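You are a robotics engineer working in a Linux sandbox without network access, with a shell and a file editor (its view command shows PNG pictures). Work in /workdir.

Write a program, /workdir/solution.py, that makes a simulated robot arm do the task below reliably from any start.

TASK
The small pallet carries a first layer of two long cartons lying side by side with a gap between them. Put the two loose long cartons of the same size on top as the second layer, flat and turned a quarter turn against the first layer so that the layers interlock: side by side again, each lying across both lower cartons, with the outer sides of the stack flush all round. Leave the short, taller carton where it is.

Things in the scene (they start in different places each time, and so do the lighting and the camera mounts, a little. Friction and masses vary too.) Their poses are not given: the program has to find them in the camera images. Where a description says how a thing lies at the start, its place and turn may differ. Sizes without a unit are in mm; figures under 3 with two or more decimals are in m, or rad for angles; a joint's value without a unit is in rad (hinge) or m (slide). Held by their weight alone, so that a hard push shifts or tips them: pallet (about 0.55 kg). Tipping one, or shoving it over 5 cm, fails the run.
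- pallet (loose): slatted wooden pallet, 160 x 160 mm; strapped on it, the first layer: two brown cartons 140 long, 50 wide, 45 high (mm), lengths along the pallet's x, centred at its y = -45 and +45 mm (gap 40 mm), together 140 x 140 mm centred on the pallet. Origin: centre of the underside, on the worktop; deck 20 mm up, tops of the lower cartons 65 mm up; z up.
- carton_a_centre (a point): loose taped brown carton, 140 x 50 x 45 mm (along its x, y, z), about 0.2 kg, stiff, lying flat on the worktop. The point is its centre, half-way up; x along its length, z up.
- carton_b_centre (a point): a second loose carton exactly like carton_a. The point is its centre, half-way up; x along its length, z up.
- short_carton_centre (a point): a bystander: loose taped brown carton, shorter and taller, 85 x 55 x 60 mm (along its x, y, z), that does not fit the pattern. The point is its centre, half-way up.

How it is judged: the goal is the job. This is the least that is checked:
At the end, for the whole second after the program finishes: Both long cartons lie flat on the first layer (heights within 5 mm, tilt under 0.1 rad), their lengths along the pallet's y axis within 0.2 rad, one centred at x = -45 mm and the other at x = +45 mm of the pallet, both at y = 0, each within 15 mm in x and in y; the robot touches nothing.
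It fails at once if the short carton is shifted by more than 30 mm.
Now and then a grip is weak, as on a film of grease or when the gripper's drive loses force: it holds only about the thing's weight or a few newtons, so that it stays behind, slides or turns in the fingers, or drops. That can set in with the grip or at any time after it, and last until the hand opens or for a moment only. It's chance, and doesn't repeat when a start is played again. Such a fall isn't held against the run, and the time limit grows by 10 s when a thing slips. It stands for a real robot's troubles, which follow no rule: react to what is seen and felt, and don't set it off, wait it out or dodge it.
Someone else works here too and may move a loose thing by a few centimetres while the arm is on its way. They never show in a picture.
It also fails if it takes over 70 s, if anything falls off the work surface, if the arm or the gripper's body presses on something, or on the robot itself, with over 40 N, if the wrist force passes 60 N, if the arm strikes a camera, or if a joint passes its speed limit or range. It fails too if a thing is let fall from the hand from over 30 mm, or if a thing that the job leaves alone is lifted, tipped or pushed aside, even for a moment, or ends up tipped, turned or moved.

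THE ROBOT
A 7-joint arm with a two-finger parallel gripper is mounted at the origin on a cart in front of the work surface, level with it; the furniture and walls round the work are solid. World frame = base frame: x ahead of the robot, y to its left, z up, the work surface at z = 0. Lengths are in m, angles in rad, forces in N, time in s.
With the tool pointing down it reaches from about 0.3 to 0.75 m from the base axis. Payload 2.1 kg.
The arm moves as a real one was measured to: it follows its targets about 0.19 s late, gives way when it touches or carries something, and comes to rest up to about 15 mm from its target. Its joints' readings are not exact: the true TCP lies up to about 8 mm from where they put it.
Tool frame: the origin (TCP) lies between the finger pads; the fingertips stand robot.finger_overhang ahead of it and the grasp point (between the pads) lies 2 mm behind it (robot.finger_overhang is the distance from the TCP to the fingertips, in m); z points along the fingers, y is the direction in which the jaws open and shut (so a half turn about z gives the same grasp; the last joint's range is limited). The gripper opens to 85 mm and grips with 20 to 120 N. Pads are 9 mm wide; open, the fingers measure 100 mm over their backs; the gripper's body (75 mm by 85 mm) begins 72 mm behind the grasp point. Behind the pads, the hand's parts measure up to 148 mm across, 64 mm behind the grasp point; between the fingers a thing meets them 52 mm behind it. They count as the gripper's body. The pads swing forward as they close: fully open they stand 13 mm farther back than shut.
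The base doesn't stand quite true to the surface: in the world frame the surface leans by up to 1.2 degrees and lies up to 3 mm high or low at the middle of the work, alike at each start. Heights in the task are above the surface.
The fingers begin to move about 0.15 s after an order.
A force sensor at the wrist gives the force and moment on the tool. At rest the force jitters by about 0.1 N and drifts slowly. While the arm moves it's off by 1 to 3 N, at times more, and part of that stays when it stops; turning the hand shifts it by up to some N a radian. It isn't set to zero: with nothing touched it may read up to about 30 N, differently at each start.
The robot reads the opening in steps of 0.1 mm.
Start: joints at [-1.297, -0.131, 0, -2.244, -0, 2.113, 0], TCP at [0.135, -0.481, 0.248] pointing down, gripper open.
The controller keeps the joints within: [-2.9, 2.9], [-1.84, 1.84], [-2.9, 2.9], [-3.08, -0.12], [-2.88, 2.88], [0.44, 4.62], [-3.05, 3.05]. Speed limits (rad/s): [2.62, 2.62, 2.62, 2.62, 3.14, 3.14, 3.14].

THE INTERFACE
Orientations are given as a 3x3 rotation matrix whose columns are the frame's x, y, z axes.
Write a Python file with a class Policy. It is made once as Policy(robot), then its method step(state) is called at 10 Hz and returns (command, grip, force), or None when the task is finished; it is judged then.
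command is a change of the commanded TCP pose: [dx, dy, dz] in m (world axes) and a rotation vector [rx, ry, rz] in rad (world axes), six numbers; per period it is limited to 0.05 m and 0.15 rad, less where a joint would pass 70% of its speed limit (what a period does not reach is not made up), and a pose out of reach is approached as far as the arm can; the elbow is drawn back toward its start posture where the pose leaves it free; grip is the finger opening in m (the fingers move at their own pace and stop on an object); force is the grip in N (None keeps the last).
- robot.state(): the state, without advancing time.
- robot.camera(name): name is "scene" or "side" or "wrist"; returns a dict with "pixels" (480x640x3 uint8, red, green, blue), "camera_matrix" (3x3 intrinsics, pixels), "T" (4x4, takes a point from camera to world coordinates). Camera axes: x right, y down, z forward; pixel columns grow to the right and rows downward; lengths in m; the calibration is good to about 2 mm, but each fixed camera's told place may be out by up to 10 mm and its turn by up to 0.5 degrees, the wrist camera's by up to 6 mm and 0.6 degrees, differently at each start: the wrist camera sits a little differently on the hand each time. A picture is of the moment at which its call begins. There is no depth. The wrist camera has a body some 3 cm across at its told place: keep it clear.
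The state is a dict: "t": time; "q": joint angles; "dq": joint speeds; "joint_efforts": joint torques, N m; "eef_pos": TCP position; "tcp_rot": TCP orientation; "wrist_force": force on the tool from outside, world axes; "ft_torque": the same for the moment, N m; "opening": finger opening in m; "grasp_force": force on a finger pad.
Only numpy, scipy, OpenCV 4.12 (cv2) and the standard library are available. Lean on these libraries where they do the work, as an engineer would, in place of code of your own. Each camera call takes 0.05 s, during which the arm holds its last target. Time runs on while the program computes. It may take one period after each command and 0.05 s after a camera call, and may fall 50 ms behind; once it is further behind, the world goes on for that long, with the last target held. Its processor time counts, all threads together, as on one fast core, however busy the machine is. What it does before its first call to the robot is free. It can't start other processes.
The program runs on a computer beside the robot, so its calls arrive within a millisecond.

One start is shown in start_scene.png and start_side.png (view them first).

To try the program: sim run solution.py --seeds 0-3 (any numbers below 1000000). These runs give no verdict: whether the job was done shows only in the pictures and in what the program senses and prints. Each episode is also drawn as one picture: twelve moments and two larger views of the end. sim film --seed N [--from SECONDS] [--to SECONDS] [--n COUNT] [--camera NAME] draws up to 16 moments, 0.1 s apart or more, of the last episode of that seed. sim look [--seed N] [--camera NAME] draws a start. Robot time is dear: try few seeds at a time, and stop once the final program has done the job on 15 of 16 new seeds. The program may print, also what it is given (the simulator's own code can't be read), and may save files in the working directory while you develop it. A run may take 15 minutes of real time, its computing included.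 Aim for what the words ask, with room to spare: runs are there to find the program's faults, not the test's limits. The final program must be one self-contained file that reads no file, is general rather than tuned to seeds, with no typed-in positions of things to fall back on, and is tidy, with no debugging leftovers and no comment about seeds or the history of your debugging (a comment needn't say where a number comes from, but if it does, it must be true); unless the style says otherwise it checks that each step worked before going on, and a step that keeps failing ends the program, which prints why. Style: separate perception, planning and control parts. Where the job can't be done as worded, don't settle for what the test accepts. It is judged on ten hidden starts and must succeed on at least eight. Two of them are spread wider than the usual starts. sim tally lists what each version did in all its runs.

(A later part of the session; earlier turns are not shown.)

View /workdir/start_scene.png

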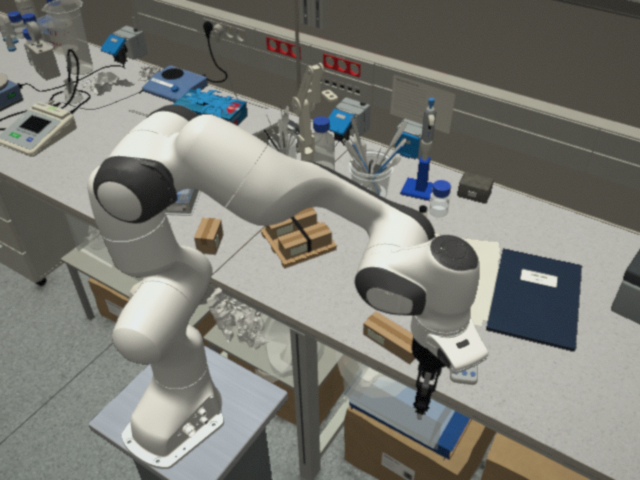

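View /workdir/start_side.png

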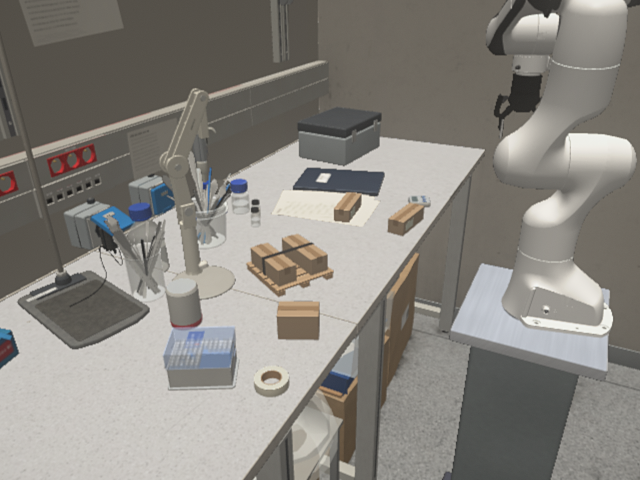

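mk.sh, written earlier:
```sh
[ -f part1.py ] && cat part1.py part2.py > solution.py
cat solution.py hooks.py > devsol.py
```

```bash
cd /workdir && wc -l solution.py && sed -n 1,560p solution.py
```

```bash
cd /workdir && sed -n 561,1200p solution.py
```

```bash
cd /workdir && sim tally; cat inj.py hooks.py mk.sh ed.py
```

```text
1279 solution.py
"""Stack two long cartons crosswise on a pallet's first layer.

Perception fits edge models of the pallet and the cartons to wrist camera pictures.
Planning turns the fitted poses into grasps, carrying heights and placements.
Control moves the arm, and the job sequence checks every step before the next.
Poses are 4x4 matrices; lengths are in m, angles in rad.
"""
from collections import deque
from contextlib import suppress
from dataclasses import dataclass
from functools import cached_property, partial
from itertools import count, pairwise, product

import cv2
import numpy as np
from scipy.spatial.transform import Rotation

cv2.setNumThreads(1)

LONG_SIZE = np.array([0.140, 0.050, 0.045])
SHORT_SIZE = np.array([0.085, 0.055, 0.060])
PALLET_WIDTH = 0.160
DECK_TOP = 0.020
LAYER_TOP = DECK_TOP + LONG_SIZE[2]
ROW_OFFSET = 0.045      # from the pallet's centre to a carton's centre line
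TAPE_WIDTH = 0.016
STRAP_WIDTH = 0.012
EDGE_RADIUS = 0.002     # a carton's edges are rounded
FULL_OPENING = 0.085
PAD_WIDTH = 0.009
PAD_LENGTH = 0.037
PAD_SWING = 0.013       # how far the open pads stand back from the shut ones
BENCH_X = (0.30, 0.80)  # the part of the worktop that is searched
BENCH_Y = (-0.55, 0.55)
BENCH_SLACK = 0.025     # how far from z = 0 the worktop may seem to be
FLAT = 0.12             # a thing that seems tilted less than this lies flat
UP = np.array([0.0, 0.0, 1.0])
NO_FACES = np.zeros((2, 3))
DOWN = np.diag([1.0, -1.0, -1.0])
HALF_TURN = np.diag([-1.0, -1.0, 1.0, 1.0])


# ---------------------------------------------------------------- geometry

def pose(position=(0, 0, 0), rotation=None):
    matrix = np.eye(4)
    matrix[:3, 3] = position
    if rotation is not None:
        matrix[:3, :3] = rotation
    return matrix


def turn(axes, angles):
    return Rotation.from_euler(axes, angles).as_matrix()


def transform(matrix, points):
    return points @ matrix[:3, :3].T + matrix[:3, 3]


def displaced(matrix, change):
    """The pose moved by change[:3] and turned about its origin by change[3:], world axes."""
    return pose(matrix[:3, 3] + change[:3],
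                Rotation.from_rotvec(change[3:]).as_matrix() @ matrix[:3, :3])


def difference(goal, start):
    """The change that takes `start` to `goal`."""
    return np.r_[goal[:3, 3] - start[:3, 3],
                 Rotation.from_matrix(goal[:3, :3] @ start[:3, :3].T).as_rotvec()]


def raised(matrix, height):
    return pose(matrix[:3, 3] + height * UP, matrix[:3, :3])


def yaw_of(matrix):
    return np.arctan2(matrix[1, 0], matrix[0, 0])


def tilt_of(matrix):
    return np.arccos(np.clip(matrix[2, 2], -1, 1))


def wrapped(angle, period=2 * np.pi):
    return (angle + period / 2) % period - period / 2


def gap_xy(a, b):
    return np.linalg.norm(a[:2, 3] - b[:2, 3])


def box(centre, size):
    """An axis-aligned box as its lowest and highest corner."""
    return np.array([np.subtract(centre, np.divide(size, 2)), np.add(centre, np.divide(size, 2))])


def corners(bounds):
    return np.array(list(product(*bounds.T)))


# ---------------------------------------------------------------- perception

class Shape:
    """A rigid thing: solid boxes, points along its visible lines, points known to be brown.

    A line is (start, end, normal, normal): a carton's edge carries the normals of the two
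    faces that it joins, any other line carries zeros.
    """

    def __init__(self, boxes, lines, brown=(), spacing=0.004):
        self.boxes = np.array(boxes)
        self.brown = np.reshape(brown, (-1, 3))
        self.corners = np.vstack([corners(solid) for solid in self.boxes])
        self.size = np.ptp(self.corners, axis=0)
        samples = []
        for start, end, *normals in np.array(lines):
            length = np.linalg.norm(end - start)
            for point in np.linspace(start, end, round(length / spacing) + 1)[1:-1]:
                samples.append((point, (end - start) / length, *normals))
        samples = np.array(samples)
        self.points, self.tangents, self.faces = samples[:, 0], samples[:, 1], samples[:, 2:]
        self.rim = self.faces[:, :, 2].max(1) > 0
        self.on_top = self.points[:, 2] > self.points[:, 2].max() - 0.003
        self.tangents[np.cross(self.faces.sum(1), self.tangents)[:, 2] < 0] *= -1   # rims run anticlockwise

    def lines_from(self, eye):
        """The indices of the line points that `eye` sees, and where on the rounding they appear."""
        sight = eye - self.points
        facing = np.einsum("nij,nj->ni", self.faces, sight) / np.linalg.norm(sight, axis=1)[:, None]
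        # An edge between two shaded sides, or under a side seen edge-on, does not stand out.
        distinct = self.rim | ~self.faces.any((1, 2)) | ((facing.max(1) > 0.07) & (facing.min(1) < 0))
        index = np.flatnonzero(distinct & ~self.hides(eye, self.points))
        points, faces, facing = self.points[index], self.faces[index], facing[index]
        weights = np.where((facing > 0).all(1, keepdims=True), 1.0, np.abs(facing[:, ::-1]))
        weights /= np.linalg.norm(weights, axis=1, keepdims=True) + 1e-12
        return index, points + EDGE_RADIUS * np.einsum("ni,nij->nj", weights - 1, faces)

    def hides(self, eye, points):
        """Which points lie behind a solid as seen from `eye`, both in this shape's frame."""
        skin = 0.0003
        rate = 1 / (points - eye + 1e-12)[:, None]
        first = (self.boxes[:, 0] + skin - eye) * rate
        second = (self.boxes[:, 1] - skin - eye) * rate
        enter, leave = np.minimum(first, second).max(2), np.maximum(first, second).min(2)
        return ((enter < leave) & (enter < 1) & (leave > 0)).any(1)

    def distance(self, points):
        """From each point to the nearest solid; negative inside."""
        beyond = np.maximum(self.boxes[:, 0] - points[:, None], points[:, None] - self.boxes[:, 1])
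        return (np.linalg.norm(beyond.clip(0), axis=2) + beyond.max(2).clip(None, 0)).min(1)


@dataclass(eq=False)
class Thing:
    shape: Shape
    pose: np.ndarray

    @property
    def corners(self):
        return transform(self.pose, self.shape.corners)

    def local(self, points):
        return (points - self.pose[:3, 3]) @ self.pose[:3, :3]

    def hides(self, eye, points):
        return self.shape.hides(self.local(eye), self.local(points))

    def distance(self, points):
        return self.shape.distance(self.local(points))


class Assembly(Shape):
    """Several things taken as one rigid shape."""

    def __init__(self, parts):
        self.parts = parts
        self.brown = np.empty((0, 3))
        self.corners = np.vstack([part.corners for part in parts])
        self.size = np.ptp(self.corners, axis=0)
        self.points = np.vstack([transform(part.pose, part.shape.points) for part in parts])
        self.tangents = np.vstack([part.shape.tangents @ part.pose[:3, :3].T for part in parts])
        self.faces = np.vstack([part.shape.faces @ part.pose[:3, :3].T for part in parts])
        self.rim = np.concatenate([part.shape.rim for part in parts])
        self.on_top = np.concatenate([part.shape.on_top for part in parts])

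    def hides(self, eye, points):
        return np.any([part.hides(eye, points) for part in self.parts], axis=0)

    def distance(self, points):
        return np.min([part.distance(points) for part in self.parts], axis=0)


def carton_parts(centre, size, taped_top=True):
    """The solid and the lines of a carton: its twelve edges and the borders of its tape."""
    ends, lines = corners(box(centre, size)), []
    for start, end in ((ends[i], ends[i | bit]) for i in range(8) for bit in (1, 2, 4) if not i & bit):
        faces = np.diag(np.sign(start - centre))[start == end]
        if taped_top and start[2] > centre[2] and start[1] != end[1]:
            # The tape runs over the end without rounding.
            near, far = (start + (0, (size[1] + side * TAPE_WIDTH) / 2, 0) for side in (-1, 1))
            lines += [(start, near, *faces), (near, far, *NO_FACES), (far, end, *faces)]
        else:
            lines.append((start, end, *faces))
    for side in (-1, 1) if taped_top else ():
        start, end = (np.add(centre, (x * size[0] / 2, side * TAPE_WIDTH / 2, size[2] / 2)) for x in (-1, 1))
        lines.append((start, end, *NO_FACES))
    return box(centre, size), lines


def carton_shape(size, taped_top=True):
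    solid, lines = carton_parts((0, 0, 0), size, taped_top)
    along = np.linspace(-0.42, 0.42, 6) if taped_top else (-0.45, 0.45)     # a side may carry a label
    return Shape([solid], lines, brown=size * list(product(along, (-0.36, 0, 0.36), (0.5,))))


def pallet_shape():
    half, reach = PALLET_WIDTH / 2, LONG_SIZE[0] / 2
    boxes = [box((0, 0, DECK_TOP / 2), (PALLET_WIDTH, PALLET_WIDTH, DECK_TOP)),
             box((0, 0, LAYER_TOP), (STRAP_WIDTH, LONG_SIZE[0], 0.002))]
    lines = []
    for side in (-1, 1):
        solid, edges = carton_parts((0, side * ROW_OFFSET, (DECK_TOP + LAYER_TOP) / 2), LONG_SIZE)
        boxes.append(solid)
        strap_x, strap_z = side * STRAP_WIDTH / 2, LAYER_TOP + 0.001
        lines += [*edges, ((strap_x, -reach, strap_z), (strap_x, reach, strap_z), *NO_FACES),
                  ((side * half, -half, DECK_TOP), (side * half, half, DECK_TOP), *NO_FACES)]
    return Shape(boxes, lines)


PALLET, LONG, SHORT = pallet_shape(), carton_shape(LONG_SIZE), carton_shape(SHORT_SIZE)
UPSIDE_DOWN = carton_shape(LONG_SIZE, taped_top=False)
ON_ITS_SIDE = carton_shape(LONG_SIZE[[0, 2, 1]], taped_top=False)


def tip_reach(overhang, opening):
    """How far the fingertips stand ahead of the TCP at this opening."""
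    return overhang - PAD_SWING * (opening / FULL_OPENING) ** 3


def hand_boxes(overhang, opening):
    """Boxes in the tool frame that cover the parts of the hand which the wrist camera sees."""
    tip, inner = tip_reach(overhang, opening), opening / 2
    right = np.array([[(-0.006, inner - 0.001, tip - 0.050), (0.006, inner + 0.009, tip + 0.001)],
                      [(-0.006, inner, tip - 0.050), (0.006, inner + 0.021, tip - 0.022)],
                      [(-0.012, inner - 0.006, tip - 0.075), (0.012, inner + 0.018, tip - 0.052)],
                      [(-0.016, inner - 0.018, -0.110), (0.016, inner + 0.036, tip - 0.065)],
                      [(-0.010, 0.000, -0.110), (0.010, 0.045, -0.072)]])
    return [*right, *(right * (1, -1, 1))]


def fingertip_shape(overhang, opening):
    """The outline of the two fingertips as the wrist camera sees them, in the tool frame."""
    tip, half = tip_reach(overhang, opening), PAD_WIDTH / 2
    lines = []
    for side in (-1, 1):
        inner = side * opening / 2
        path = [(-half, inner + side * 0.006, tip), (-half, inner, tip),
                (half, inner, tip), (half, inner, tip - 0.7 * PAD_LENGTH)]
        lines += [(start, end, *NO_FACES) for start, end in pairwise(path)]
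    return Shape([box((0, 0, tip), (0, 0, 0))], lines, spacing=0.001)


class View:
    """One wrist camera picture with the camera's pose and what is derived from its pixels."""

    BINS = 8            # edge directions told apart by the coarse search
    EDGE_MIN = 0.015    # weakest edge: relative change of colour per pixel
    BROWN_MIN = 0.13    # log(red / blue) above that of the bench

    def __init__(self, pixels, intrinsics, tcp, mount, hand):
        self.intrinsics, self.tcp, self.camera = intrinsics, tcp, tcp @ mount
        self.eye = self.camera[:3, 3]
        self.projection = intrinsics @ np.linalg.inv(self.camera)[:3]
        self.colour = cv2.GaussianBlur(pixels.astype(np.float32), (5, 5), 0.8) + 20
        self.brightness = np.percentile(self.colour[::8, ::8], 75)
        self.height, self.width = pixels.shape[:2]
        self.hand = np.zeros(pixels.shape[:2], np.uint8)
        for solid in hand:
            self.paint(self.hand, transform(tcp, corners(solid)))

    def project(self, points):
        image = points @ self.projection[:, :3].T + self.projection[:, 3]
        return image[..., :2] / np.maximum(image[..., 2:], 1e-3)

    def on_plane(self, pixels, height):
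        """Where the rays through the pixels meet a level plane."""
        rays = np.c_[pixels, np.ones(len(pixels))] @ np.linalg.inv(self.projection[:, :3]).T
        return self.eye + rays * (height - self.eye[2]) / rays[:, 2:]

    def scale(self, height):
        """Pixels per metre on a level plane, roughly."""
        return self.intrinsics[0, 0] / (self.eye[2] - height)

    def paint(self, mask, points):
        cv2.fillConvexPoly(mask, cv2.convexHull(self.project(points).round().astype(np.int32)), 1)

    def covered(self, things):
        mask = np.zeros_like(self.hand)
        for thing in things:
            self.paint(mask, thing.corners)
        return mask

    def lookup(self, image, pixels):
        column = np.clip(pixels[..., 0] + 0.5, 0, self.width - 1).astype(int)
        row = np.clip(pixels[..., 1] + 0.5, 0, self.height - 1).astype(int)
        return image[row, column]

    def shows(self, points, others=()):
        """Which points are in the picture and hidden neither by the hand nor by other things."""
        pixels = self.project(points)
        shown = ((pixels > 3) & (pixels < (self.width - 4, self.height - 4))).all(1)
        shown &= self.lookup(self.hand, pixels) == 0
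        for thing in others:
            shown &= ~thing.hides(self.eye, points)
        return shown

    def outline(self, shape, placed):
        """The shape's line points that face the camera: indices, places, pixels, pixel normals.

        On a rim the normals point away from the top face.
        """
        facing, points = shape.lines_from((self.eye - placed[:3, 3]) @ placed[:3, :3])
        points = transform(placed, points)
        pixels = self.project(points)
        along = self.project(points + 0.001 * shape.tangents[facing] @ placed[:3, :3].T) - pixels
        length = np.linalg.norm(along, axis=1)
        keep = length > 0.3 * np.median(length)
        return facing[keep], points[keep], pixels[keep], along[keep, ::-1] * (-1, 1) / length[keep, None]

    @cached_property
    def brown(self):
        warmth = cv2.log(self.colour[..., 0] / self.colour[..., 2])
        blue = self.colour[::4, ::4, 2]
        bench = np.median(warmth[::4, ::4][blue >= np.percentile(blue, 80)])
        return ((warmth > bench + self.BROWN_MIN) & (self.hand == 0)).astype(np.uint8)

    @cached_property
    def edge_maps(self):
        """Per edge direction, at half size: how well an edge nearby fits that direction."""
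        small = cv2.log(cv2.resize(self.colour, None, fx=0.5, fy=0.5, interpolation=cv2.INTER_AREA))
        dx, dy = (cv2.Sobel(small, -1, *order, scale=1 / 16) for order in ((1, 0), (0, 1)))
        xx, yy, xy = (cv2.transform(p, np.ones((1, 3))) for p in (dx * dx, dy * dy, dx * dy))
        power = xx + yy + 1e-9
        strength = np.clip((np.sqrt(power) / self.EDGE_MIN - 0.7) / 1.5, 0, 1)
        maps = []
        for angle in 2 * np.pi * np.arange(self.BINS) / self.BINS:
            match = ((xx - yy) * float(np.cos(angle)) + 2 * xy * float(np.sin(angle))) / power
            maps.append(cv2.GaussianBlur(strength * np.maximum(match, 0) ** 2, (3, 3), 0.8))
        maps = np.array(maps)
        maps[:, [0, -1]] = maps[:, :, [0, -1]] = 0.3
        return maps

    def edges_across(self, pixels, normals, reach):
        """For each pixel, the offsets along its normal at which there is an edge (else inf)."""
        steps = np.arange(-reach - 2, reach + 3)
        profile = 0
        for slide in (-1.5, 0, 1.5):
            centres = pixels + slide * normals[:, ::-1] * (1, -1)
            grid = centres[:, None] + steps[:, None] * normals[:, None]
            profile += cv2.remap(self.colour, grid.astype(np.float32), None, cv2.INTER_LINEAR,
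                                 borderMode=cv2.BORDER_REPLICATE) / 3
        slope = np.linalg.norm(profile[:, 2:] - profile[:, :-2], axis=2) / 2
        left, middle, right = slope[:, :-2], slope[:, 1:-1], slope[:, 2:]
        peak = (middle > left) & (middle >= right) & (middle > self.EDGE_MIN * self.brightness)
        shift = (right - left) / np.maximum(2 * (2 * middle - left - right), 1e-9)
        return np.where(peak, steps[2:-2] + shift, np.inf)


@dataclass
class Fit:
    """A fitted pose and how well the picture bears it out."""
    pose: np.ndarray
    points: int = 0         # line points in view
    support: float = 0.0    # the share of them that lie on an edge
    pinned: bool = False    # both lengthwise and crosswise lines were found

    @property
    def good(self):
        return self.pinned and self.support > 0.75

    @property
    def convincing(self):
        return self.pinned and self.support > 0.83

    @property
    def rank(self):
        """Line points found, less twice those missed."""
        return self.points * (3 * self.support - 2)


# How far a fit may stray from its guess, in the shape's axes: x, y, z, and turns about x, y, z.
LEVEL = np.array([0.02, 0.02, 0.01, 0.012, 0.012, 0.3])
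FREE = np.array([0.02, 0.02, 0.02, 0.12, 0.3, 0.3])
HELD = np.array([0.02, 0.003, 0.02, 0.01, 0.2, 0.03])
FIXED = np.full(6, 1e-5)
SHIFT_ONLY = np.array([0.01, 0.01, 0.004, 1e-4, 1e-4, 1e-4])
ON_A_LAYER = LEVEL * (1, 1, 0.03, 1, 1, 1)
ANY_YAW = np.radians(np.arange(0, 180, 6))
SIMILAR_YAW = np.radians(np.arange(-42, 43, 6))


def refine(view, shape, guess, others=(), spread=LEVEL):
    """Move the guess until the shape's lines lie on edges of the picture (robust Gauss-Newton)."""
    axes = np.kron(np.eye(2), guess[:3, :3])
    placed, prior = guess, axes * (2.0 / spread) ** 2 @ axes.T
    scale = view.scale(transform(guess, shape.corners)[:, 2].max())
    reach, rounding = int(np.clip(0.006 * scale, 5, 11)), max(3.0, 1.3 * EDGE_RADIUS * scale)
    for stage, widest in enumerate((0.7 * reach, 2.0, 1.3)):
        outline = view.outline(shape, placed)
        shown = view.shows(outline[1], others) & (shape.on_top[outline[0]] | (stage > 0))
        if shown.sum() < 10 * (stage + 1):
            return Fit(guess)
        index, points, pixels, normals = (part[shown] for part in outline)
        offsets = view.edges_across(pixels, normals, reach)
        # A top face is plain, so its rim lies within the rounding that begins at the first edge.
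        inward = (reach + 3) / scale * np.cross(UP, shape.tangents[index])
        within = transform(placed, shape.points[index] + inward)
        plain = shape.rim[index] & view.shows(within, [Thing(shape, placed), *others])
        offsets[plain[:, None] & (offsets > offsets.min(1, keepdims=True) + rounding)] = np.inf
        matrix = view.projection
        depth = points @ matrix[2, :3] + matrix[2, 3]
        by_shift = normals @ matrix[:2, :3] - np.outer((normals * pixels).sum(1), matrix[2, :3])
        jacobian = np.c_[by_shift, np.cross(points - placed[:3, 3], by_shift)] / depth[:, None]
        strayed, change = difference(placed, guess), np.zeros(6)
        for width in np.geomspace(widest, 1.0, 5):
            misses = offsets - (jacobian @ change)[:, None]
            miss = misses[np.arange(len(misses)), np.abs(misses).argmin(1)].clip(-99, 99)
            weighted = jacobian.T / (1 + (miss / width) ** 2) ** 2
            change += np.linalg.solve(weighted @ jacobian + prior,
                                      weighted @ miss - prior @ (strayed + change))
        placed = displaced(placed, change)
    close = np.abs(miss) < rounding
    lengthwise = np.abs(shape.tangents[index, 0]) > 0.9
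    pinned = all(close[group].sum() > max(4, 0.6 * group.sum()) for group in (lengthwise, ~lengthwise))
    support = np.mean(np.abs(miss) < 1.4)
    top = transform(placed, shape.brown)
    if (top := top[view.shows(top, others)]).size:
        support *= min(1, view.lookup(view.brown, view.project(top)).mean() + 0.1)
    return Fit(placed, len(miss), support, pinned)


def polish(view, shape, guess, others, spread):
    """Refine, and once more if the first round came close but did not settle."""
    fit = refine(view, shape, guess, others, spread)
    if 0.4 < fit.support < 0.93:
        fit = max(fit, refine(view, shape, fit.pose, others, spread), key=lambda fit: fit.support)
    return fit


def seed_patches(view, height, margin, near, exclude):
    """Patches of pixels, `margin` inside the brown areas, at which a thing's centre may lie."""
    scale = view.scale(height)
    size = int(0.022 * scale) | 1
    mask = cv2.morphologyEx(view.brown, cv2.MORPH_CLOSE, np.ones((size, size), np.uint8))
    inside = cv2.distanceTransform(mask | view.hand, cv2.DIST_L2, 3) > margin * scale
    inside &= cv2.dilate(mask, np.ones((2 * size, 2 * size), np.uint8)) > view.covered(exclude)
    stride = max(2, round(0.004 * scale))
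    patches, labels = cv2.connectedComponents(inside[::stride, ::stride].astype(np.uint8))
    for label in range(1, patches):
        pixels = np.argwhere(labels == label)[:, ::-1] * stride
        x, y, _ = view.on_plane(pixels, height).T
        keep = (BENCH_X[0] < x) & (x < BENCH_X[1]) & (BENCH_Y[0] < y) & (y < BENCH_Y[1])
        if near is not None:
            keep &= np.hypot(x - near[0], y - near[1]) < near[2]
        if keep.sum() > 3 and view.lookup(mask, pixels[keep]).mean() > 0.3:
            yield pixels[keep]


def detect(view, shape, stances, yaws, others, fit_from, exclude=(), near=None):
    """Search the brown areas for a shape; returns the good fits, the best first.

    Each of the `stances` (height of the origin, rotation) is tried turned by each of the `yaws`,
    and `fit_from` refines the likeliest. The things in `exclude` are skipped;
    `near` = (x, y, radius) narrows the search.
    """
    middle = shape.corners.min(0) + shape.size / 2
    top = max(height for height, _ in stances) + shape.corners[:, 2].max()
    in_front = view.covered([thing for thing in others if thing.pose[2, 3] > top])
    maps = np.where((in_front | view.hand)[::2, ::2], 0.3, view.edge_maps)
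    fits = []
    for pixels in seed_patches(view, stances[0][0] + middle[2], 0.25 * shape.size[1], near, exclude):
        guesses = []
        for height, stance in stances:
            origins = view.on_plane(pixels, height + middle[2]) - middle
            shifts = (origins - origins.mean(0)) @ view.projection[:, :3].T
            for spin in turn("z", yaws[:, None]):
                placed = pose(origins.mean(0), spin @ stance)
                _, points, _, normals = view.outline(shape, placed)
                every = slice(None, None, max(1, len(points) // 45))
                bins = np.arctan2(*normals[every, ::-1].T) / np.pi * view.BINS
                u, v, w = (shifts.T[:, :, None] + transform(view.projection, points[every]).T[:, None])
                column = (u / w / 2 + 0.25).astype(int).clip(0, maps.shape[2] - 1)
                row = (v / w / 2 + 0.25).astype(int).clip(0, maps.shape[1] - 1)
                scores = maps[bins.round().astype(int) % view.BINS, row, column].mean(1)
                guesses.append((scores.max(), pose(origins[scores.argmax()], placed[:3, :3])))
        guesses.sort(key=lambda guess: -guess[0])
        fits += [fit_from(guess) for _, guess in guesses[:2 + len(stances)]]
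    possible = [fit for fit in fits if fit.convincing and can_lie(Thing(shape, fit.pose), others)]
    return sorted(possible, key=lambda fit: -fit.rank)


def can_lie(thing, others):
    """Whether the thing rests on the bench or on another thing without being inside either."""
    lowest, centre = thing.corners[:, 2].min(), thing.corners.mean(0)
    skin = transform(thing.pose, thing.shape.points)
    if lowest < -BENCH_SLACK or any(other.distance(centre + 0.6 * (skin - centre)).min() < 0 for other in others):
        return False
    return lowest < BENCH_SLACK or any(other.distance(skin).min() < 0.012 for other in others)


def resting(shape, tilt=(0, 0), level=0.0):
    """The stance of a shape with this roll and pitch whose lowest corner is at `level`."""
    rotation = turn("xy", tilt)
    return level - (shape.corners @ rotation.T)[:, 2].min(), rotation


def facing_like(placed, model):
    """The pose, or its twin half a turn about its z axis, whichever is nearer to `model`."""
    return placed if placed[:3, 0] @ model[:3, 0] >= 0 else placed @ HALF_TURN


class WristCamera:
    """Takes views, with the camera's told place corrected by where it sees the fingertips."""

    def __init__(self, robot):
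        self.robot = robot
        state, shot = robot.state(), robot.camera("wrist")
        self.told = np.linalg.inv(pose(state["eef_pos"], state["tcp_rot"])) @ shot["T"]
        self.mount = self.told
        self.calibrated = False

    def view(self):
        hand = hand_boxes(self.robot.finger_overhang, self.robot.state()["opening"])
        shot = self.robot.camera("wrist")
        tcp = shot["T"] @ np.linalg.inv(self.told)
        return View(shot["pixels"], shot["camera_matrix"], tcp, self.mount, hand)

    def calibrate(self):
        tips = fingertip_shape(self.robot.finger_overhang, self.robot.state()["opening"])
        shot = self.robot.camera("wrist")
        view = View(shot["pixels"], shot["camera_matrix"], np.eye(4), self.told, [])
        shifts = product(np.linspace(-0.009, 0.009, 7), repeat=2)
        fit = max((refine(view, tips, pose((x, y, 0)), spread=SHIFT_ONLY) for x, y in shifts),
                  key=lambda fit: fit.rank)
        if fit.support > 0.9:
            self.mount, self.calibrated = np.linalg.inv(fit.pose) @ self.told, True


class Scene:
    """Where the pallet and the cartons were last seen.

    A carton that lies in its slot becomes part of the pallet's shape, most of which it hides.
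    """

    def __init__(self):
        self.pallet = self.short = None
        self.loose = []     # long cartons that are not in a slot
        self.stacked = []   # those that are, in the pallet's frame
        self.up = UP        # the bench's normal as the camera sees it
```

```text

    def others(self, *but):
        return [thing for thing in (self.pallet, self.short, *self.loose) if thing and thing not in but]

    @property
    def complete(self):
        return self.pallet is not None and len(self.loose) + len(self.stacked) == 2

    def attach(self, carton):
        self.loose.remove(carton)
        self.stacked.append(Thing(carton.shape, np.linalg.inv(self.pallet.pose) @ carton.pose))
        self.pallet.shape = Assembly([Thing(PALLET, np.eye(4)), *self.stacked])

    def detach_all(self):
        self.loose += [Thing(carton.shape, self.pallet.pose @ carton.pose) for carton in self.stacked]
        self.stacked, self.pallet.shape = [], PALLET

    def discover(self, view):
        """Update the known things and add those of the missing ones that lie upright on the bench."""
        for thing in self.others():
            self.find(view, thing)
        if not self.pallet:
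            self.pallet = self.upright_thing(view, PALLET)
            if not self.pallet:
                return
            self.up = self.pallet.pose[:3, 2]
        while not self.complete and (carton := self.upright_thing(view, LONG)):
            self.loose.append(carton)
        self.short = self.short or self.upright_thing(view, SHORT)

    def discover_fallen(self, view, near=None):
        """Look for a missing long carton on the bench or the stack; for its taped top first."""
        leans = [(0, pitch) for pitch in (0.25, -0.25, 0.5, -0.5)] + [(roll, 0) for roll in (0.45, -0.45)]
        flat = [(0, 0)]
        for shapes, tilts, levels in (([LONG], flat, (0, LAYER_TOP)), ([LONG], leans, (0,)),
                                      ([UPSIDE_DOWN, ON_ITS_SIDE], flat, (0, LAYER_TOP)),
                                      ([LONG], leans, (LAYER_TOP - 0.015,))):
            found = [(shape, fit) for shape, level in product(shapes, levels)
                     for fit in self.search(view, shape, [resting(shape, tilt, level) for tilt in tilts],
                                            self.others(self.pallet), near)]
            if found:
                shape, fit = max(found, key=lambda option: option[1].rank)
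                self.loose.append(Thing(shape, fit.pose))
                return

    def upright_thing(self, view, shape):
        fits = self.search(view, shape, [resting(shape)], self.others())
        return Thing(shape, fits[0].pose) if fits else None

    def search(self, view, shape, stances, exclude, near=None):
        """Fits of a thing not yet known; its top has to be well in view."""
        others, rim = self.others(), shape.points[shape.rim]
        fit_from = partial(self.fit, view, shape, others)
        return [fit for fit in detect(view, shape, stances, ANY_YAW, others, fit_from, exclude, near)
                if view.shows(transform(fit.pose, rim), others).mean() > 0.85]

    def lies_flat(self, placed):
        return placed[:3, 2] @ self.up > np.cos(FLAT)

    def settled(self, placed):
        """The pose, with the bench's better known lean if it is that of a thing lying flat."""
        if not self.lies_flat(placed):
            return placed
        return displaced(placed, np.r_[0, 0, 0, np.cross(placed[:3, 2], self.up)])

    def fit(self, view, shape, others, guess):
        """Fit a shape, keeping it level with the bench if it seems so and the bench's lean is known."""
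        if self.pallet and self.lies_flat(guess):
            return polish(view, shape, self.settled(guess), others, LEVEL)
        return polish(view, shape, guess, others, FREE)

    def track(self, view, thing):
        """Follow a thing from the last view; False if it seems to have left its place."""
        fit = self.fit(view, thing.shape, self.others(thing), thing.pose)
        if fit.good:
            thing.pose = fit.pose
        return fit.good or (fit.support > 0.7 and gap_xy(fit.pose, thing.pose) < 0.004)

    def find(self, view, thing):
        """Update a thing's pose if it is seen where it was or some centimetres from there."""
        others = self.others(thing)
        fit_from = partial(self.fit, view, thing.shape, others)
        fits = [fit_from(thing.pose)]
        if not (fits[0].pinned and fits[0].support > 0.92) and view.shows(thing.corners).any():
            x, y, z = thing.pose[:3, 3]
            fits += detect(view, thing.shape, [(z, thing.pose[:3, :3])], SIMILAR_YAW, others, fit_from,
                           near=(x, y, 0.07))
        best = max(fits, key=lambda fit: (fit.convincing, fit.rank))
        if best.convincing:
            thing.pose = best.pose
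        return best.convincing

    def find_all(self, view, things):
        """Whether all are found; as they hide one another, the higher ones are looked for first."""
        things = sorted(things, key=lambda thing: -thing.pose[2, 3])
        missed = [thing for thing in things if not self.find(view, thing)]
        return all(self.find(view, thing) for thing in missed)

    def on_pallet(self):
        return [carton for carton in self.loose if gap_xy(carton.pose, self.pallet.pose) < 0.13]

    def seat(self, view, carton):
        """Refit a carton that lies on the first layer, whose height is better known than seen."""
        above = self.pallet.local(carton.pose[:3, 3])[2] - LAYER_TOP - LONG_SIZE[2] / 2
        if abs(above) < 0.008 and self.lies_flat(carton.pose):
            guess = self.settled(raised(carton.pose, -above))
            fit = refine(view, carton.shape, guess, self.others(carton), ON_A_LAYER)
            if fit.convincing:
                carton.pose = fit.pose


def measure_held(view, shape, in_hand):
    """A carton's pose in the tool frame, or None if it is not seen between the fingers.

    The pads only let it slide and pitch, so the guesses vary just that about `in_hand`.
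    """
    x, _, z = in_hand[:3, 3]

    def fit_from(slid, turned):
        guess = pose((x, 0, z + slid), turn("y", pitch_in_hand(in_hand) + turned) @ DOWN)
        return refine(view, shape, view.tcp @ guess, spread=HELD)

    fit = fit_from(0, 0)
    if not fit.good or fit.support < 0.9:
        guesses = product((-0.005, 0, 0.007, 0.014, 0.021), (0, 0.08, -0.08, 0.2, -0.2, 0.33, -0.33))
        fit = max((fit_from(*guess) for guess in guesses), key=lambda fit: (fit.good, fit.support))
    return np.linalg.inv(view.tcp) @ fit.pose if fit.good else None


def follow_held(view, shape, in_hand):
    """As measure_held, but keeps `in_hand` for as long as the picture agrees with it."""
    fit = refine(view, shape, view.tcp @ in_hand, spread=FIXED)
    return in_hand if fit.good and fit.support > 0.82 else measure_held(view, shape, in_hand)


def pitch_in_hand(in_hand):
    return np.arctan2(-in_hand[2, 0], in_hand[0, 0])


# ---------------------------------------------------------------- planning

GRASP_DEPTH = 0.014     # of the TCP below a carton's top
HOVER = 0.11            # the hand's distance from a grasp when it takes a close look
CLEARANCE = 0.028       # kept under a carried carton
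CLUTTER_TOP = 0.075     # allowance for things on the bench that are not modelled
MAX_LEAN = 0.7          # of the hand at a grasp


def survey_poses():
    """Hand poses from which the wrist camera overlooks the bench."""
    for x, y in ((0.56, -0.17), (0.55, 0.10), (0.62, -0.05), (0.55, -0.32), (0.46, 0.25), (0.46, 0.0)):
        yield pose((x, y, 0.37), DOWN)


def overlooking(position):
    """A hand pose from which the wrist camera sees the surroundings of a place."""
    return pose((np.clip(position[0] + 0.03, 0.42, 0.60), np.clip(position[1], -0.35, 0.25), 0.26), DOWN)


def backed(hand, distance):
    """The hand pose drawn back along its fingers."""
    return hand @ pose((0, 0, -distance))


def heading_cost(hand, current):
    """Prefers the camera on the side of the base, clear of the clutter and of the last joint's limits."""
    outward = np.arctan2(hand[1, 3], hand[0, 3])
    return abs(wrapped(yaw_of(hand) - outward)) + 0.2 * abs(yaw_of(hand) - yaw_of(current))


def slots(pallet):
    """The two places of the second layer."""
    return [pallet.pose @ pose((side * ROW_OFFSET, 0, LAYER_TOP + LONG_SIZE[2] / 2), turn("z", np.pi / 2))
            for side in (-1, 1)]


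def slot_error(carton, pallet):
    """The nearer slot's index, and the carton's offset (x, y, z of the pallet), turn and tilt from it."""
    index = int(np.argmin([gap_xy(slot, carton.pose) for slot in slots(pallet)]))
    slot = slots(pallet)[index]
    local = np.linalg.inv(slot) @ carton.pose
    offset = (carton.pose[:3, 3] - slot[:3, 3]) @ pallet.pose[:3, :3]
    return index, offset, wrapped(yaw_of(local), np.pi), tilt_of(local)


def is_flush(carton, pallet, tolerance):
    _, offset, skew, tilt = slot_error(carton, pallet)
    return (carton.shape is not ON_ITS_SIDE and np.abs(offset[:2]).max() < tolerance
            and abs(skew) < tolerance / (LONG_SIZE[0] / 2) and abs(offset[2]) < 0.008 and tilt < 0.08)


def next_carton(scene, hand):
    """The carton to move next: the upper one of those on the pallet, else the nearer.

    One that has tumbled so that the hand could not set it flat is left out.
    """
    usable = [carton for carton in scene.loose
              if carton.shape is not ON_ITS_SIDE and tilt_of(carton.pose) < MAX_LEAN]
    if scene.on_pallet():
        upper = max(scene.on_pallet(), key=lambda carton: carton.pose[2, 3])
        if upper in usable or upper.corners[:, 2].max() > LAYER_TOP:
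            return upper if upper in usable else None
    return min(usable, key=lambda carton: gap_xy(carton.pose, hand), default=None)


def choose_slot(scene, carton):
    """The index of the slot that the other carton leaves free, else of the nearer one."""
    if scene.stacked:
        return int(scene.stacked[0].pose[0, 3] < 0)

    def cost(index):
        slot = slots(scene.pallet)[index]
        room = min(other.distance(slot[None, :3, 3])[0] for other in scene.loose if other is not carton)
        return gap_xy(slot, carton.pose) - 10 * min(room, 0.06)

    return min((0, 1), key=cost)


def plan_grasp(carton, scene, current):
    """The hand pose in the carton's frame and the opening that leave the fingers the most room."""
    placed = scene.settled(carton.pose)
    hand = min((pose((0, 0, carton.shape.size[2] / 2 - GRASP_DEPTH), DOWN) @ twin for twin in (np.eye(4), HALF_TURN)),
               key=lambda grasp: heading_cost(placed @ grasp, current))

    def merit(option):
        grasp, opening = option
        backs = [(x, side * (opening / 2 + out), z) for x, side in product((-0.006, 0.006), (-1, 1))
                 for out, z in ((0, 0.012), (0.008, 0.012), (0.012, -0.015), (0.022, -0.04), (0.032, -0.062))]
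        points = transform(placed @ grasp, np.array(backs))
        room = min(thing.distance(points).min() for thing in scene.others(carton))
        return min(room, 0.007) - 0.06 * abs(grasp[0, 3]) + 0.2 * opening

    shifts = (0, -0.015, 0.015, -0.03, 0.03, -0.045, 0.045)
    return max(product((pose((x, 0, 0)) @ hand for x in shifts), (0.074, 0.067, 0.060)), key=merit)


def hand_for(place, in_hand, current):
    """The hand pose that puts the held carton at `place`, in the better of the two headings."""
    return min((place @ twin @ np.linalg.inv(in_hand) for twin in (np.eye(4), HALF_TURN)),
               key=lambda hand: heading_cost(hand, current))


def carry_height(scene, carton, in_hand):
    """The TCP height at which the held carton passes over everything."""
    top = max(CLUTTER_TOP, *(thing.corners[:, 2].max() for thing in scene.others(carton)))
    return top + CLEARANCE + transform(in_hand, LONG.corners)[:, 2].max()


def beside_slot(hand, scene, index):
    """The hand pose moved outward from a slot, so that the held carton does not hide the stack."""
    outward = (-1, 1)[index] * scene.pallet.pose[:3, 0]
    return raised(displaced(hand, np.r_[0.06 * outward, 0, 0, 0]), 0.02)


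def at_height(hand, height):
    return raised(hand, height - hand[2, 3])


def smooth_path(start, goal, speed, acceleration):
    """Poses one period apart along a straight, gently starting and stopping move.

    The heading changes without crossing half a turn, where the last joint's range ends.
    """
    heading = yaw_of(goal) - yaw_of(start)
    change = difference(pose(goal[:3, 3], turn("z", -heading) @ goal[:3, :3]), start)
    distance, angle = np.linalg.norm(change[:3]), abs(heading) + np.linalg.norm(change[3:])
    duration = max(np.pi / 2 * distance / speed, np.pi * np.sqrt(distance / acceleration / 2),
                   np.pi / 2 * angle / TURN_SPEED, np.sqrt(angle), PERIOD)
    for phase in np.linspace(0, np.pi, int(np.ceil(duration / PERIOD)) + 1)[1:]:
        share = (1 - np.cos(phase)) / 2
        yield displaced(displaced(start, share * change), np.r_[0, 0, 0, 0, 0, share * heading])


# ---------------------------------------------------------------- control

PERIOD = 0.1
TURN_SPEED = 1.35
CARRY_PACE = (0.4, 0.9)     # speed and acceleration
GRIP_FORCE = 60.0
LIGHT_GRIP = 20.0
BUMP_FORCE = 20.0


class Setback(Exception):
    """A step did not work and has to be tried again."""


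class Arm:
    """Follows pose goals and trims away the error that joint friction and load leave.

    The methods that take time are generators of (command, grip, force).
    """

    LAG = 0.3           # from sending a pose until the arm stands there
    TRIM_LIMIT = np.array([0.02, 0.02, 0.012, 0.05, 0.05, 0.05])
    PUSH_LIMIT = np.array([0.006, 0.006, 0.0, 0.015, 0.015, 0.015])

    def __init__(self, state):
        self.state = state
        self.goal = self.sent = self.tcp
        self.history = deque([(state["t"], self.goal, self.sent)], maxlen=5)
        self.trim = np.zeros(6)
        self.grip, self.force = FULL_OPENING, GRIP_FORCE
        self.forces = deque([state["wrist_force"]], maxlen=3)
        self.zero_force()

    @property
    def tcp(self):
        return pose(self.state["eef_pos"], self.state["tcp_rot"])

    @property
    def load(self):
        """The force on the hand since it was last zeroed."""
        return self.state["wrist_force"] - self.force_offset

    def zero_force(self):
        self.force_offset = np.mean(self.forces, axis=0)

    def step(self, goal, trim=True):
        """Head for `goal` for one period; with `trim`, correct the error while moving slowly."""
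        _, old_goal, old_sent = min(self.history, key=lambda past: abs(self.state["t"] - self.LAG - past[0]))
        motion, push = difference(goal, old_goal), np.zeros(6)
        if trim and np.linalg.norm(motion[:2]) < 0.012 and np.linalg.norm(motion[3:]) < 0.04:
            rate = np.array([0.35, 0.35, 0.2 * (abs(motion[2]) < 0.002), 0.35, 0.35, 0.35])
            self.trim += rate * (difference(old_sent, self.tcp) - self.trim)
            self.trim = self.trim.clip(-self.TRIM_LIMIT, self.TRIM_LIMIT)
            push = (0.25 * difference(old_goal, self.tcp)).clip(-self.PUSH_LIMIT, self.PUSH_LIMIT)
        elif trim:
            self.trim *= 0.8
        trimmed = displaced(goal, self.trim)
        command = difference(displaced(trimmed, push), self.sent)
        command /= max(1, np.linalg.norm(command[:3]) / 0.049, np.linalg.norm(command[3:]) / 0.148)
        self.goal, self.sent = goal, displaced(self.sent, command)
        self.state = yield command, self.grip, self.force
        self.history.append((self.state["t"] - PERIOD, goal, trimmed))
        self.forces.append(self.state["wrist_force"])

    def move(self, goal, speed=0.45, acceleration=1.2, watch=None):
        """Go straight to `goal`; False if `watch`, called each period, asked to stop on the way."""
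        self.zero_force()
        for waypoint in smooth_path(self.goal, goal, speed, acceleration):
            yield from self.step(waypoint)
            if np.linalg.norm(self.load) > BUMP_FORCE:
                raise Setback("the hand bumped into something")
            if watch and watch():
                return False
        return True

    def move_if_far(self, goal):
        change = difference(goal, self.goal)
        if np.linalg.norm(change[:3]) > 0.013 or np.linalg.norm(change[3:]) > 0.1:
            yield from self.move(goal, *CARRY_PACE)
            yield from self.wait(0.2)

    def wait(self, seconds, trim=True):
        for _ in range(round(seconds / PERIOD)):
            yield from self.step(self.goal, trim)

    def relax(self):
        """Stop where the hand is, so that it no longer presses on anything."""
        yield from self.step(self.tcp, trim=False)

    def set_fingers(self, opening):
        """Order an opening and wait until the fingers have reached it or stand still."""
        self.grip = opening
        yield from self.wait(0.3, trim=False)
        for _ in range(15):
            before = self.state["opening"]
            yield from self.wait(PERIOD, trim=False)
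            if abs(self.state["opening"] - before) < 0.0005 or abs(self.state["opening"] - opening) < 0.002:
                break

    @property
    def gripping(self):
        """Whether the fingers are being closed and something carton-sized keeps them apart."""
        return self.grip == 0 and 0.040 < self.state["opening"] < 0.058


# ---------------------------------------------------------------- the job

TIME_LIMIT = 70.0
MAX_SETBACKS = 8
TIME_PER_CARTON = 17.0
FLUSH = 0.005           # a carton further than this from its slot is set right
ROUGHLY_FLUSH = 0.010   # the same once the time no longer allows for that
TOUCH_FORCE = 4.0
PAUSE_HEIGHT = 0.005    # above the slot, where the carton waits to be lined up
MAX_PITCH = 0.35        # of a carton in the fingers, which the hand still makes up for


class GiveUp(Exception):
    """The job cannot be finished."""


class Job:
    """Survey, then pick, place and inspect until both cartons are stacked."""

    def __init__(self, robot):
        self.camera = WristCamera(robot)
        self.arm = Arm(robot.state())
        self.scene = Scene()
        self.carton = None      # the one being handled
        self.in_hand = None     # its pose in the tool frame
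        self.origin = None      # its pose when it was gripped

    def say(self, text):
        print(f"{self.arm.state['t']:5.1f} s  {text}")

    def run(self):
        try:
            yield from self.stack()
        except GiveUp as reason:
            self.say(f"giving up: {reason}")

    def stack(self):
        trouble = None
        for _ in range(MAX_SETBACKS):
            try:
                if trouble:
                    yield from self.recover()
                yield from self.survey()
                self.accept_flush()
                while self.scene.loose:
                    if not (carton := next_carton(self.scene, self.arm.goal)):
                        raise GiveUp("a carton has tumbled onto its side and cannot be set flat")
                    yield from self.pick(carton)
                    yield from self.place(choose_slot(self.scene, self.carton))
                    yield from self.inspect()
                    self.accept_flush()
                self.say("done: both cartons lie flush on the first layer")
                return
            except Setback as setback:
                trouble = str(setback)
                self.say(f"setback: {trouble}")
        with suppress(Setback):
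            yield from self.empty_hand()
        raise GiveUp(f"too many setbacks, the last: {trouble}")

    def survey(self):
        """Overlook the bench until the pallet and both long cartons are known."""
        scene = self.scene
        if scene.complete:
            return
        for earlier, viewpoint in enumerate(survey_poses()):
            yield from self.arm.move(viewpoint)
            yield from self.arm.wait(0.3)
            if not self.camera.calibrated:
                self.camera.calibrate()
            view = self.camera.view()
            scene.discover(view)
            if scene.pallet and not scene.complete and (earlier > 1 or self.origin is not None):
                scene.discover_fallen(view)
            if scene.complete and (scene.short or earlier > 0):
                return
        raise GiveUp("the pallet and two long cartons are not all to be seen")

    # Picking

    def pick(self, carton):
        arm, scene = self.arm, self.scene
        self.carton = carton
        for _ in range(3):
            grasp, arm.grip = plan_grasp(carton, scene, arm.goal)
            yield from arm.move(backed(scene.settled(carton.pose) @ grasp, HOVER))
            yield from arm.wait(0.4)
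            view = self.camera.view()
            if not scene.find(view, carton):
                raise Setback("the carton is not where it was")
            for neighbour in scene.others(carton):
                if neighbour.distance(carton.corners).min() < 0.07:
                    scene.find(view, neighbour)
            grasp, arm.grip = plan_grasp(carton, scene, arm.goal)
            if (yield from self.reach_down(carton, grasp)):
                break
            self.say("the carton has moved")
        else:
            raise Setback("the carton could not be reached")
        yield from self.grip(carton)
        yield from self.lift()

    def reach_down(self, carton, grasp):
        """Lower the open hand round the carton while watching it; False if it leaves its place."""
        arm, scene = self.arm, self.scene
        goal, height, waited = scene.settled(carton.pose) @ grasp, HOVER, 0
        yield from arm.move_if_far(backed(goal, height))
        arm.zero_force()
        for _ in range(40):
            if not scene.track(self.camera.view(), carton):
                yield from arm.move(backed(goal, HOVER))
                return False
            goal = displaced(goal, 0.6 * difference(scene.settled(carton.pose) @ grasp, goal))
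            local = np.linalg.inv(goal) @ arm.tcp
            aside = np.linalg.norm(local[:2, 3]) + 0.03 * abs(yaw_of(local))
            if height == 0 and aside < 0.002 + 0.0003 * waited and abs(local[2, 3]) < 0.004:
                return True
            waited += height == 0
            if aside < (arm.grip - carton.shape.size[1]) / 3 + 0.3 * max(0, height - 0.035):
                height = max(0, height - np.clip(0.25 * height, 0.006, 0.016))
            yield from arm.step(backed(goal, height))
            if np.linalg.norm(arm.load) > 2 * TOUCH_FORCE:
                raise Setback("a finger touched something on the way down")
        raise Setback("the hand did not settle at the carton")

    def grip(self, carton):
        arm = self.arm
        self.origin = facing_like(self.scene.settled(carton.pose), arm.tcp)
        self.in_hand = np.linalg.inv(arm.tcp) @ self.origin
        arm.force = GRIP_FORCE
        yield from arm.set_fingers(0.0)
        if not arm.gripping:
            raise Setback("the fingers did not close on the carton")
        self.check_hold(self.camera.view(), measure_held)

    def lift(self):
        """Raise the carton to its carrying height; a setback if the grip stays weak."""
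        arm, weak = self.arm, deque(maxlen=2)

        def watch():
            slid = self.check_hold(self.camera.view(), measure_held)
            weak.append(slid > 0.0015 or arm.state["grasp_force"] < GRIP_FORCE / 3)
            if sum(weak) == 2 and arm.tcp[2, 3] - self.origin[2, 3] < 0.06:
                raise Setback("the grip is weak")

        level = pose(arm.goal[:3, 3], turn("z", yaw_of(arm.goal)) @ DOWN)
        height = carry_height(self.scene, self.carton, self.in_hand)
        yield from arm.move(at_height(level, height), 0.3, 1.0, watch)

    def check_hold(self, view, measure=follow_held):
        """Update the carton's pose in the hand and return how far it has slid; a setback if too far."""
        self.check_fingers()
        in_hand = measure(view, self.carton.shape, self.in_hand)
        if in_hand is None:
            raise Setback("the carton is not seen between the fingers")
        slid = np.linalg.norm(in_hand[:3, 3] - self.in_hand[:3, 3])
        self.in_hand, self.carton.pose = in_hand, view.tcp @ in_hand
        if abs(pitch_in_hand(in_hand)) > MAX_PITCH:
            raise Setback("the carton has turned in the fingers")
        return slid

    def check_fingers(self):
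        if not self.arm.gripping:
            raise Setback("the carton has left the fingers")

    # Placing

    def place(self, index):
        arm, scene = self.arm, self.scene
        for _ in range(3):
            yield from self.carry(lambda: hand_for(slots(scene.pallet)[index], self.in_hand, arm.goal))
            if not (yield from self.look_at_stack()):
                yield from arm.move(beside_slot(arm.goal, scene, index), *CARRY_PACE, self.check_fingers)
                if not (yield from self.look_at_stack()):
                    raise Setback("the stack is not as it was")
            if (yield from self.lower_onto(index)):
                break
            self.say("the pallet has moved")
        else:
            raise Setback("the carton could not be set on the pallet")
        yield from self.release()

    def carry(self, destination):
        """Take the carton to above destination(), going higher whenever it slips down in the fingers."""
        arm, periods = self.arm, count()

        def needed_height():
            return carry_height(self.scene, self.carton, self.in_hand)

        def too_low():
            self.check_fingers()
            if next(periods) % 3 == 2:
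                self.check_hold(self.camera.view())
            return needed_height() > arm.goal[2, 3] + CLEARANCE / 3

        while True:
            if needed_height() > arm.goal[2, 3] + 0.005:
                yield from arm.move(at_height(arm.goal, needed_height()), *CARRY_PACE, self.check_fingers)
            if (yield from arm.move(at_height(destination(), needed_height()), *CARRY_PACE, too_low)):
                return
            self.say("the carton has slipped in the fingers")

    def look_at_stack(self):
        yield from self.arm.wait(0.3)
        view = self.camera.view()
        self.check_hold(view)
        return self.scene.find(view, self.scene.pallet)

    def lower_onto(self, index):
        """Lower the carton onto a slot, steered by views that show both; False if the pallet moves."""
        arm, scene = self.arm, self.scene

        def aim():
            return facing_like(slots(scene.pallet)[index], self.carton.pose) @ np.linalg.inv(self.in_hand)

        goal, waited = aim(), 0
        height = arm.goal[2, 3] - goal[2, 3]
        yield from arm.move_if_far(raised(goal, height))
        arm.zero_force()
        for _ in range(60):
            view = self.camera.view()
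            self.check_hold(view)
            if not scene.track(view, scene.pallet):
                return False
            goal = displaced(goal, 0.5 * difference(aim(), goal))
            error = difference(goal, arm.tcp)
            aside = np.linalg.norm(error[:2]) + 0.07 * abs(error[5])
            if height > PAUSE_HEIGHT:
                if aside < 0.012:
                    height = max(PAUSE_HEIGHT, height - np.clip(0.25 * height, 0.003, 0.014))
            elif height < PAUSE_HEIGHT or aside < 0.0012 + 0.0002 * waited:
                height -= 0.0025
            else:
                waited += 1
            yield from arm.step(raised(goal, height), trim=height > 0)
            if arm.load[2] > TOUCH_FORCE or height < -0.012:
                if arm.tcp[2, 3] - goal[2, 3] > 0.012:
                    raise Setback("the carton met something above its slot")
                yield from arm.relax()
                return True
        raise Setback("the hand did not settle over the slot")

    def release(self):
        """Open the fingers and draw the hand back to where it overlooks the carton."""
        yield from self.arm.set_fingers(0.070)
        yield from self.arm.move(backed(self.arm.goal, HOVER), 0.3, 1.0)
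        self.arm.grip = FULL_OPENING

    def inspect(self):
        """Measure the carton that was just set down against the pallet."""
        yield from self.arm.wait(0.4)
        view = self.camera.view()
        if not self.scene.find_all(view, [self.scene.pallet, *self.scene.on_pallet()]):
            raise Setback("the stack is not as expected")
        self.scene.seat(view, self.carton)

    def accept_flush(self):
        """Count the cartons that lie flush as stacked; the others will be gripped again."""
        scene = self.scene
        time_to_spare = TIME_LIMIT - self.arm.state["t"] > TIME_PER_CARTON * len(scene.loose)
        for carton in scene.on_pallet():
            _, (x, y, _), skew, _ = slot_error(carton, scene.pallet)
```

```text
version 1, probe0.py: 1 runs, on seeds 0; peak wrist force 0 N, highest fall 0 mm, largest shift of a thing to be left alone 0 mm
version 2, probe1.py: 1 runs, on seeds 0; peak wrist force 1 N, highest fall 0 mm, largest shift of a thing to be left alone 0 mm
version 3, probe1.py: 3 runs, on seeds 10-11,14; peak wrist force 2 N, highest fall 0 mm, largest shift of a thing to be left alone 0 mm
version 4, devsol.py: 1 runs, on seeds 0; peak wrist force 9 N, highest fall 1 mm, largest shift of a thing to be left alone 0 mm
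version 5, devsol.py: 1 runs, on seeds 0; peak wrist force 10 N, highest fall 0 mm, largest shift of a thing to be left alone 0 mm
version 6, devsol.py: 6 runs, on seeds 1-6; peak wrist force 14 N, highest fall 0 mm, largest shift of a thing to be left alone 0 mm
version 7, devsol.py: 6 runs, on seeds 2,6-10; peak wrist force 11 N, highest fall 0 mm, largest shift of a thing to be left alone 0 mm
version 8, inj_run.py: 1 runs, on seeds 0; peak wrist force 10 N, highest fall 15 mm, largest shift of a thing to be left alone 0 mm
version 9, inj_run.py: 1 runs, on seeds 0; peak wrist force 10 N, highest fall 14 mm, largest shift of a thing to be left alone 0 mm
version 10, inj_run.py: 1 runs, on seeds 3; peak wrist force 8 N, highest fall 42 mm, largest shift of a thing to be left alone 0 mm
version 11, inj_run.py: 1 runs, on seeds 5; peak wrist force 9 N, highest fall 18 mm, largest shift of a thing to be left alone 0 mm
version 12, inj_run.py: 1 runs, on seeds 7; peak wrist force 15 N, highest fall 20 mm, largest shift of a thing to be left alone 0 mm
The program as it stands hasn't run.

_Q=Policy
class Policy(_Q):
    fired=None
    def step(s,st):
        c=_Q.step(s,st);j=s.job
        if c and s.fired is None and 'carry' in s.where() and len(j.scene.stacked)==NTH and gap_xy(j.arm.tcp,j.scene.pallet.pose)<DIST:
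            s.fired=st['t'];print('INJECT',st['t'])
        if c and s.fired is not None and st['t']<s.fired+.25: c=(c[0],.056,c[2])
        return c

# ---- development hooks
import pickle, os, time
_P=Policy
class Policy(_P):
    def __init__(s,robot):
        s.dir='data/run_%d'%(time.time()*1000%1e10); os.makedirs(s.dir); print('DIR',s.dir)
        s.n=0; s.log=open(s.dir+'/log.pkl','wb')
        s.job=Job(robot); s.commands=s.job.run(); s.started=False; s.robot=robot
        class R:
            finger_overhang=robot.finger_overhang
            def state(_): return robot.state()
            def camera(_,n):
                st=robot.state(); c=robot.camera(n); j=s.job
                pickle.dump((st,c,j.camera.told,j.camera.mount,[('L' if t.shape is LONG else 'S' if t.shape is SHORT else 'O' if t.shape is ON_ITS_SIDE else 'U' if t.shape is UPSIDE_DOWN else 'P',t.pose) for t in j.scene.others()]+[('L',j.scene.pallet.pose@t.pose) for t in j.scene.stacked],s.where()),open(s.dir+'/%03d.pkl'%s.n,'wb'));s.n+=1
                return c
        s.job.camera.robot=R()
    def where(s):
        import sys
        f=sys._getframe();o=[]
        if s.commands.gi_running:
            while f: o.append(f.f_code.co_name);f=f.f_back
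            return '/'.join(x for x in o[::-1] if hasattr(Job,x))
        g=s.commands
        while g is not None: o.append(g.gi_code.co_name);g=g.gi_yieldfrom
        return '/'.join(o[2:-1])
    def step(s,st):
        c=_P.step(s,st);a=s.job.arm
        pickle.dump((st,a.goal,a.trim.copy(),a.load,s.job.in_hand,s.where(),a.grip),s.log);s.log.flush()
        return c
[ -f part1.py ] && cat part1.py part2.py > solution.py
cat solution.py hooks.py > devsol.py
class Ed:
    def __init__(s,f): s.f=f;s.s=open(f).read()
    def rep(s,a,b):
        assert s.s.count(a)==1,(s.s.count(a),a); s.s=s.s.replace(a,b)
    def between(s,a,b,new):
        assert s.s.count(a)==1,(s.s.count(a),a)
        i=s.s.index(a);j=s.s.index(b,i) if b else len(s.s);s.s=s.s[:i]+new+s.s[j:]
    def save(s): open(s.f,'w').write(s.s)
```

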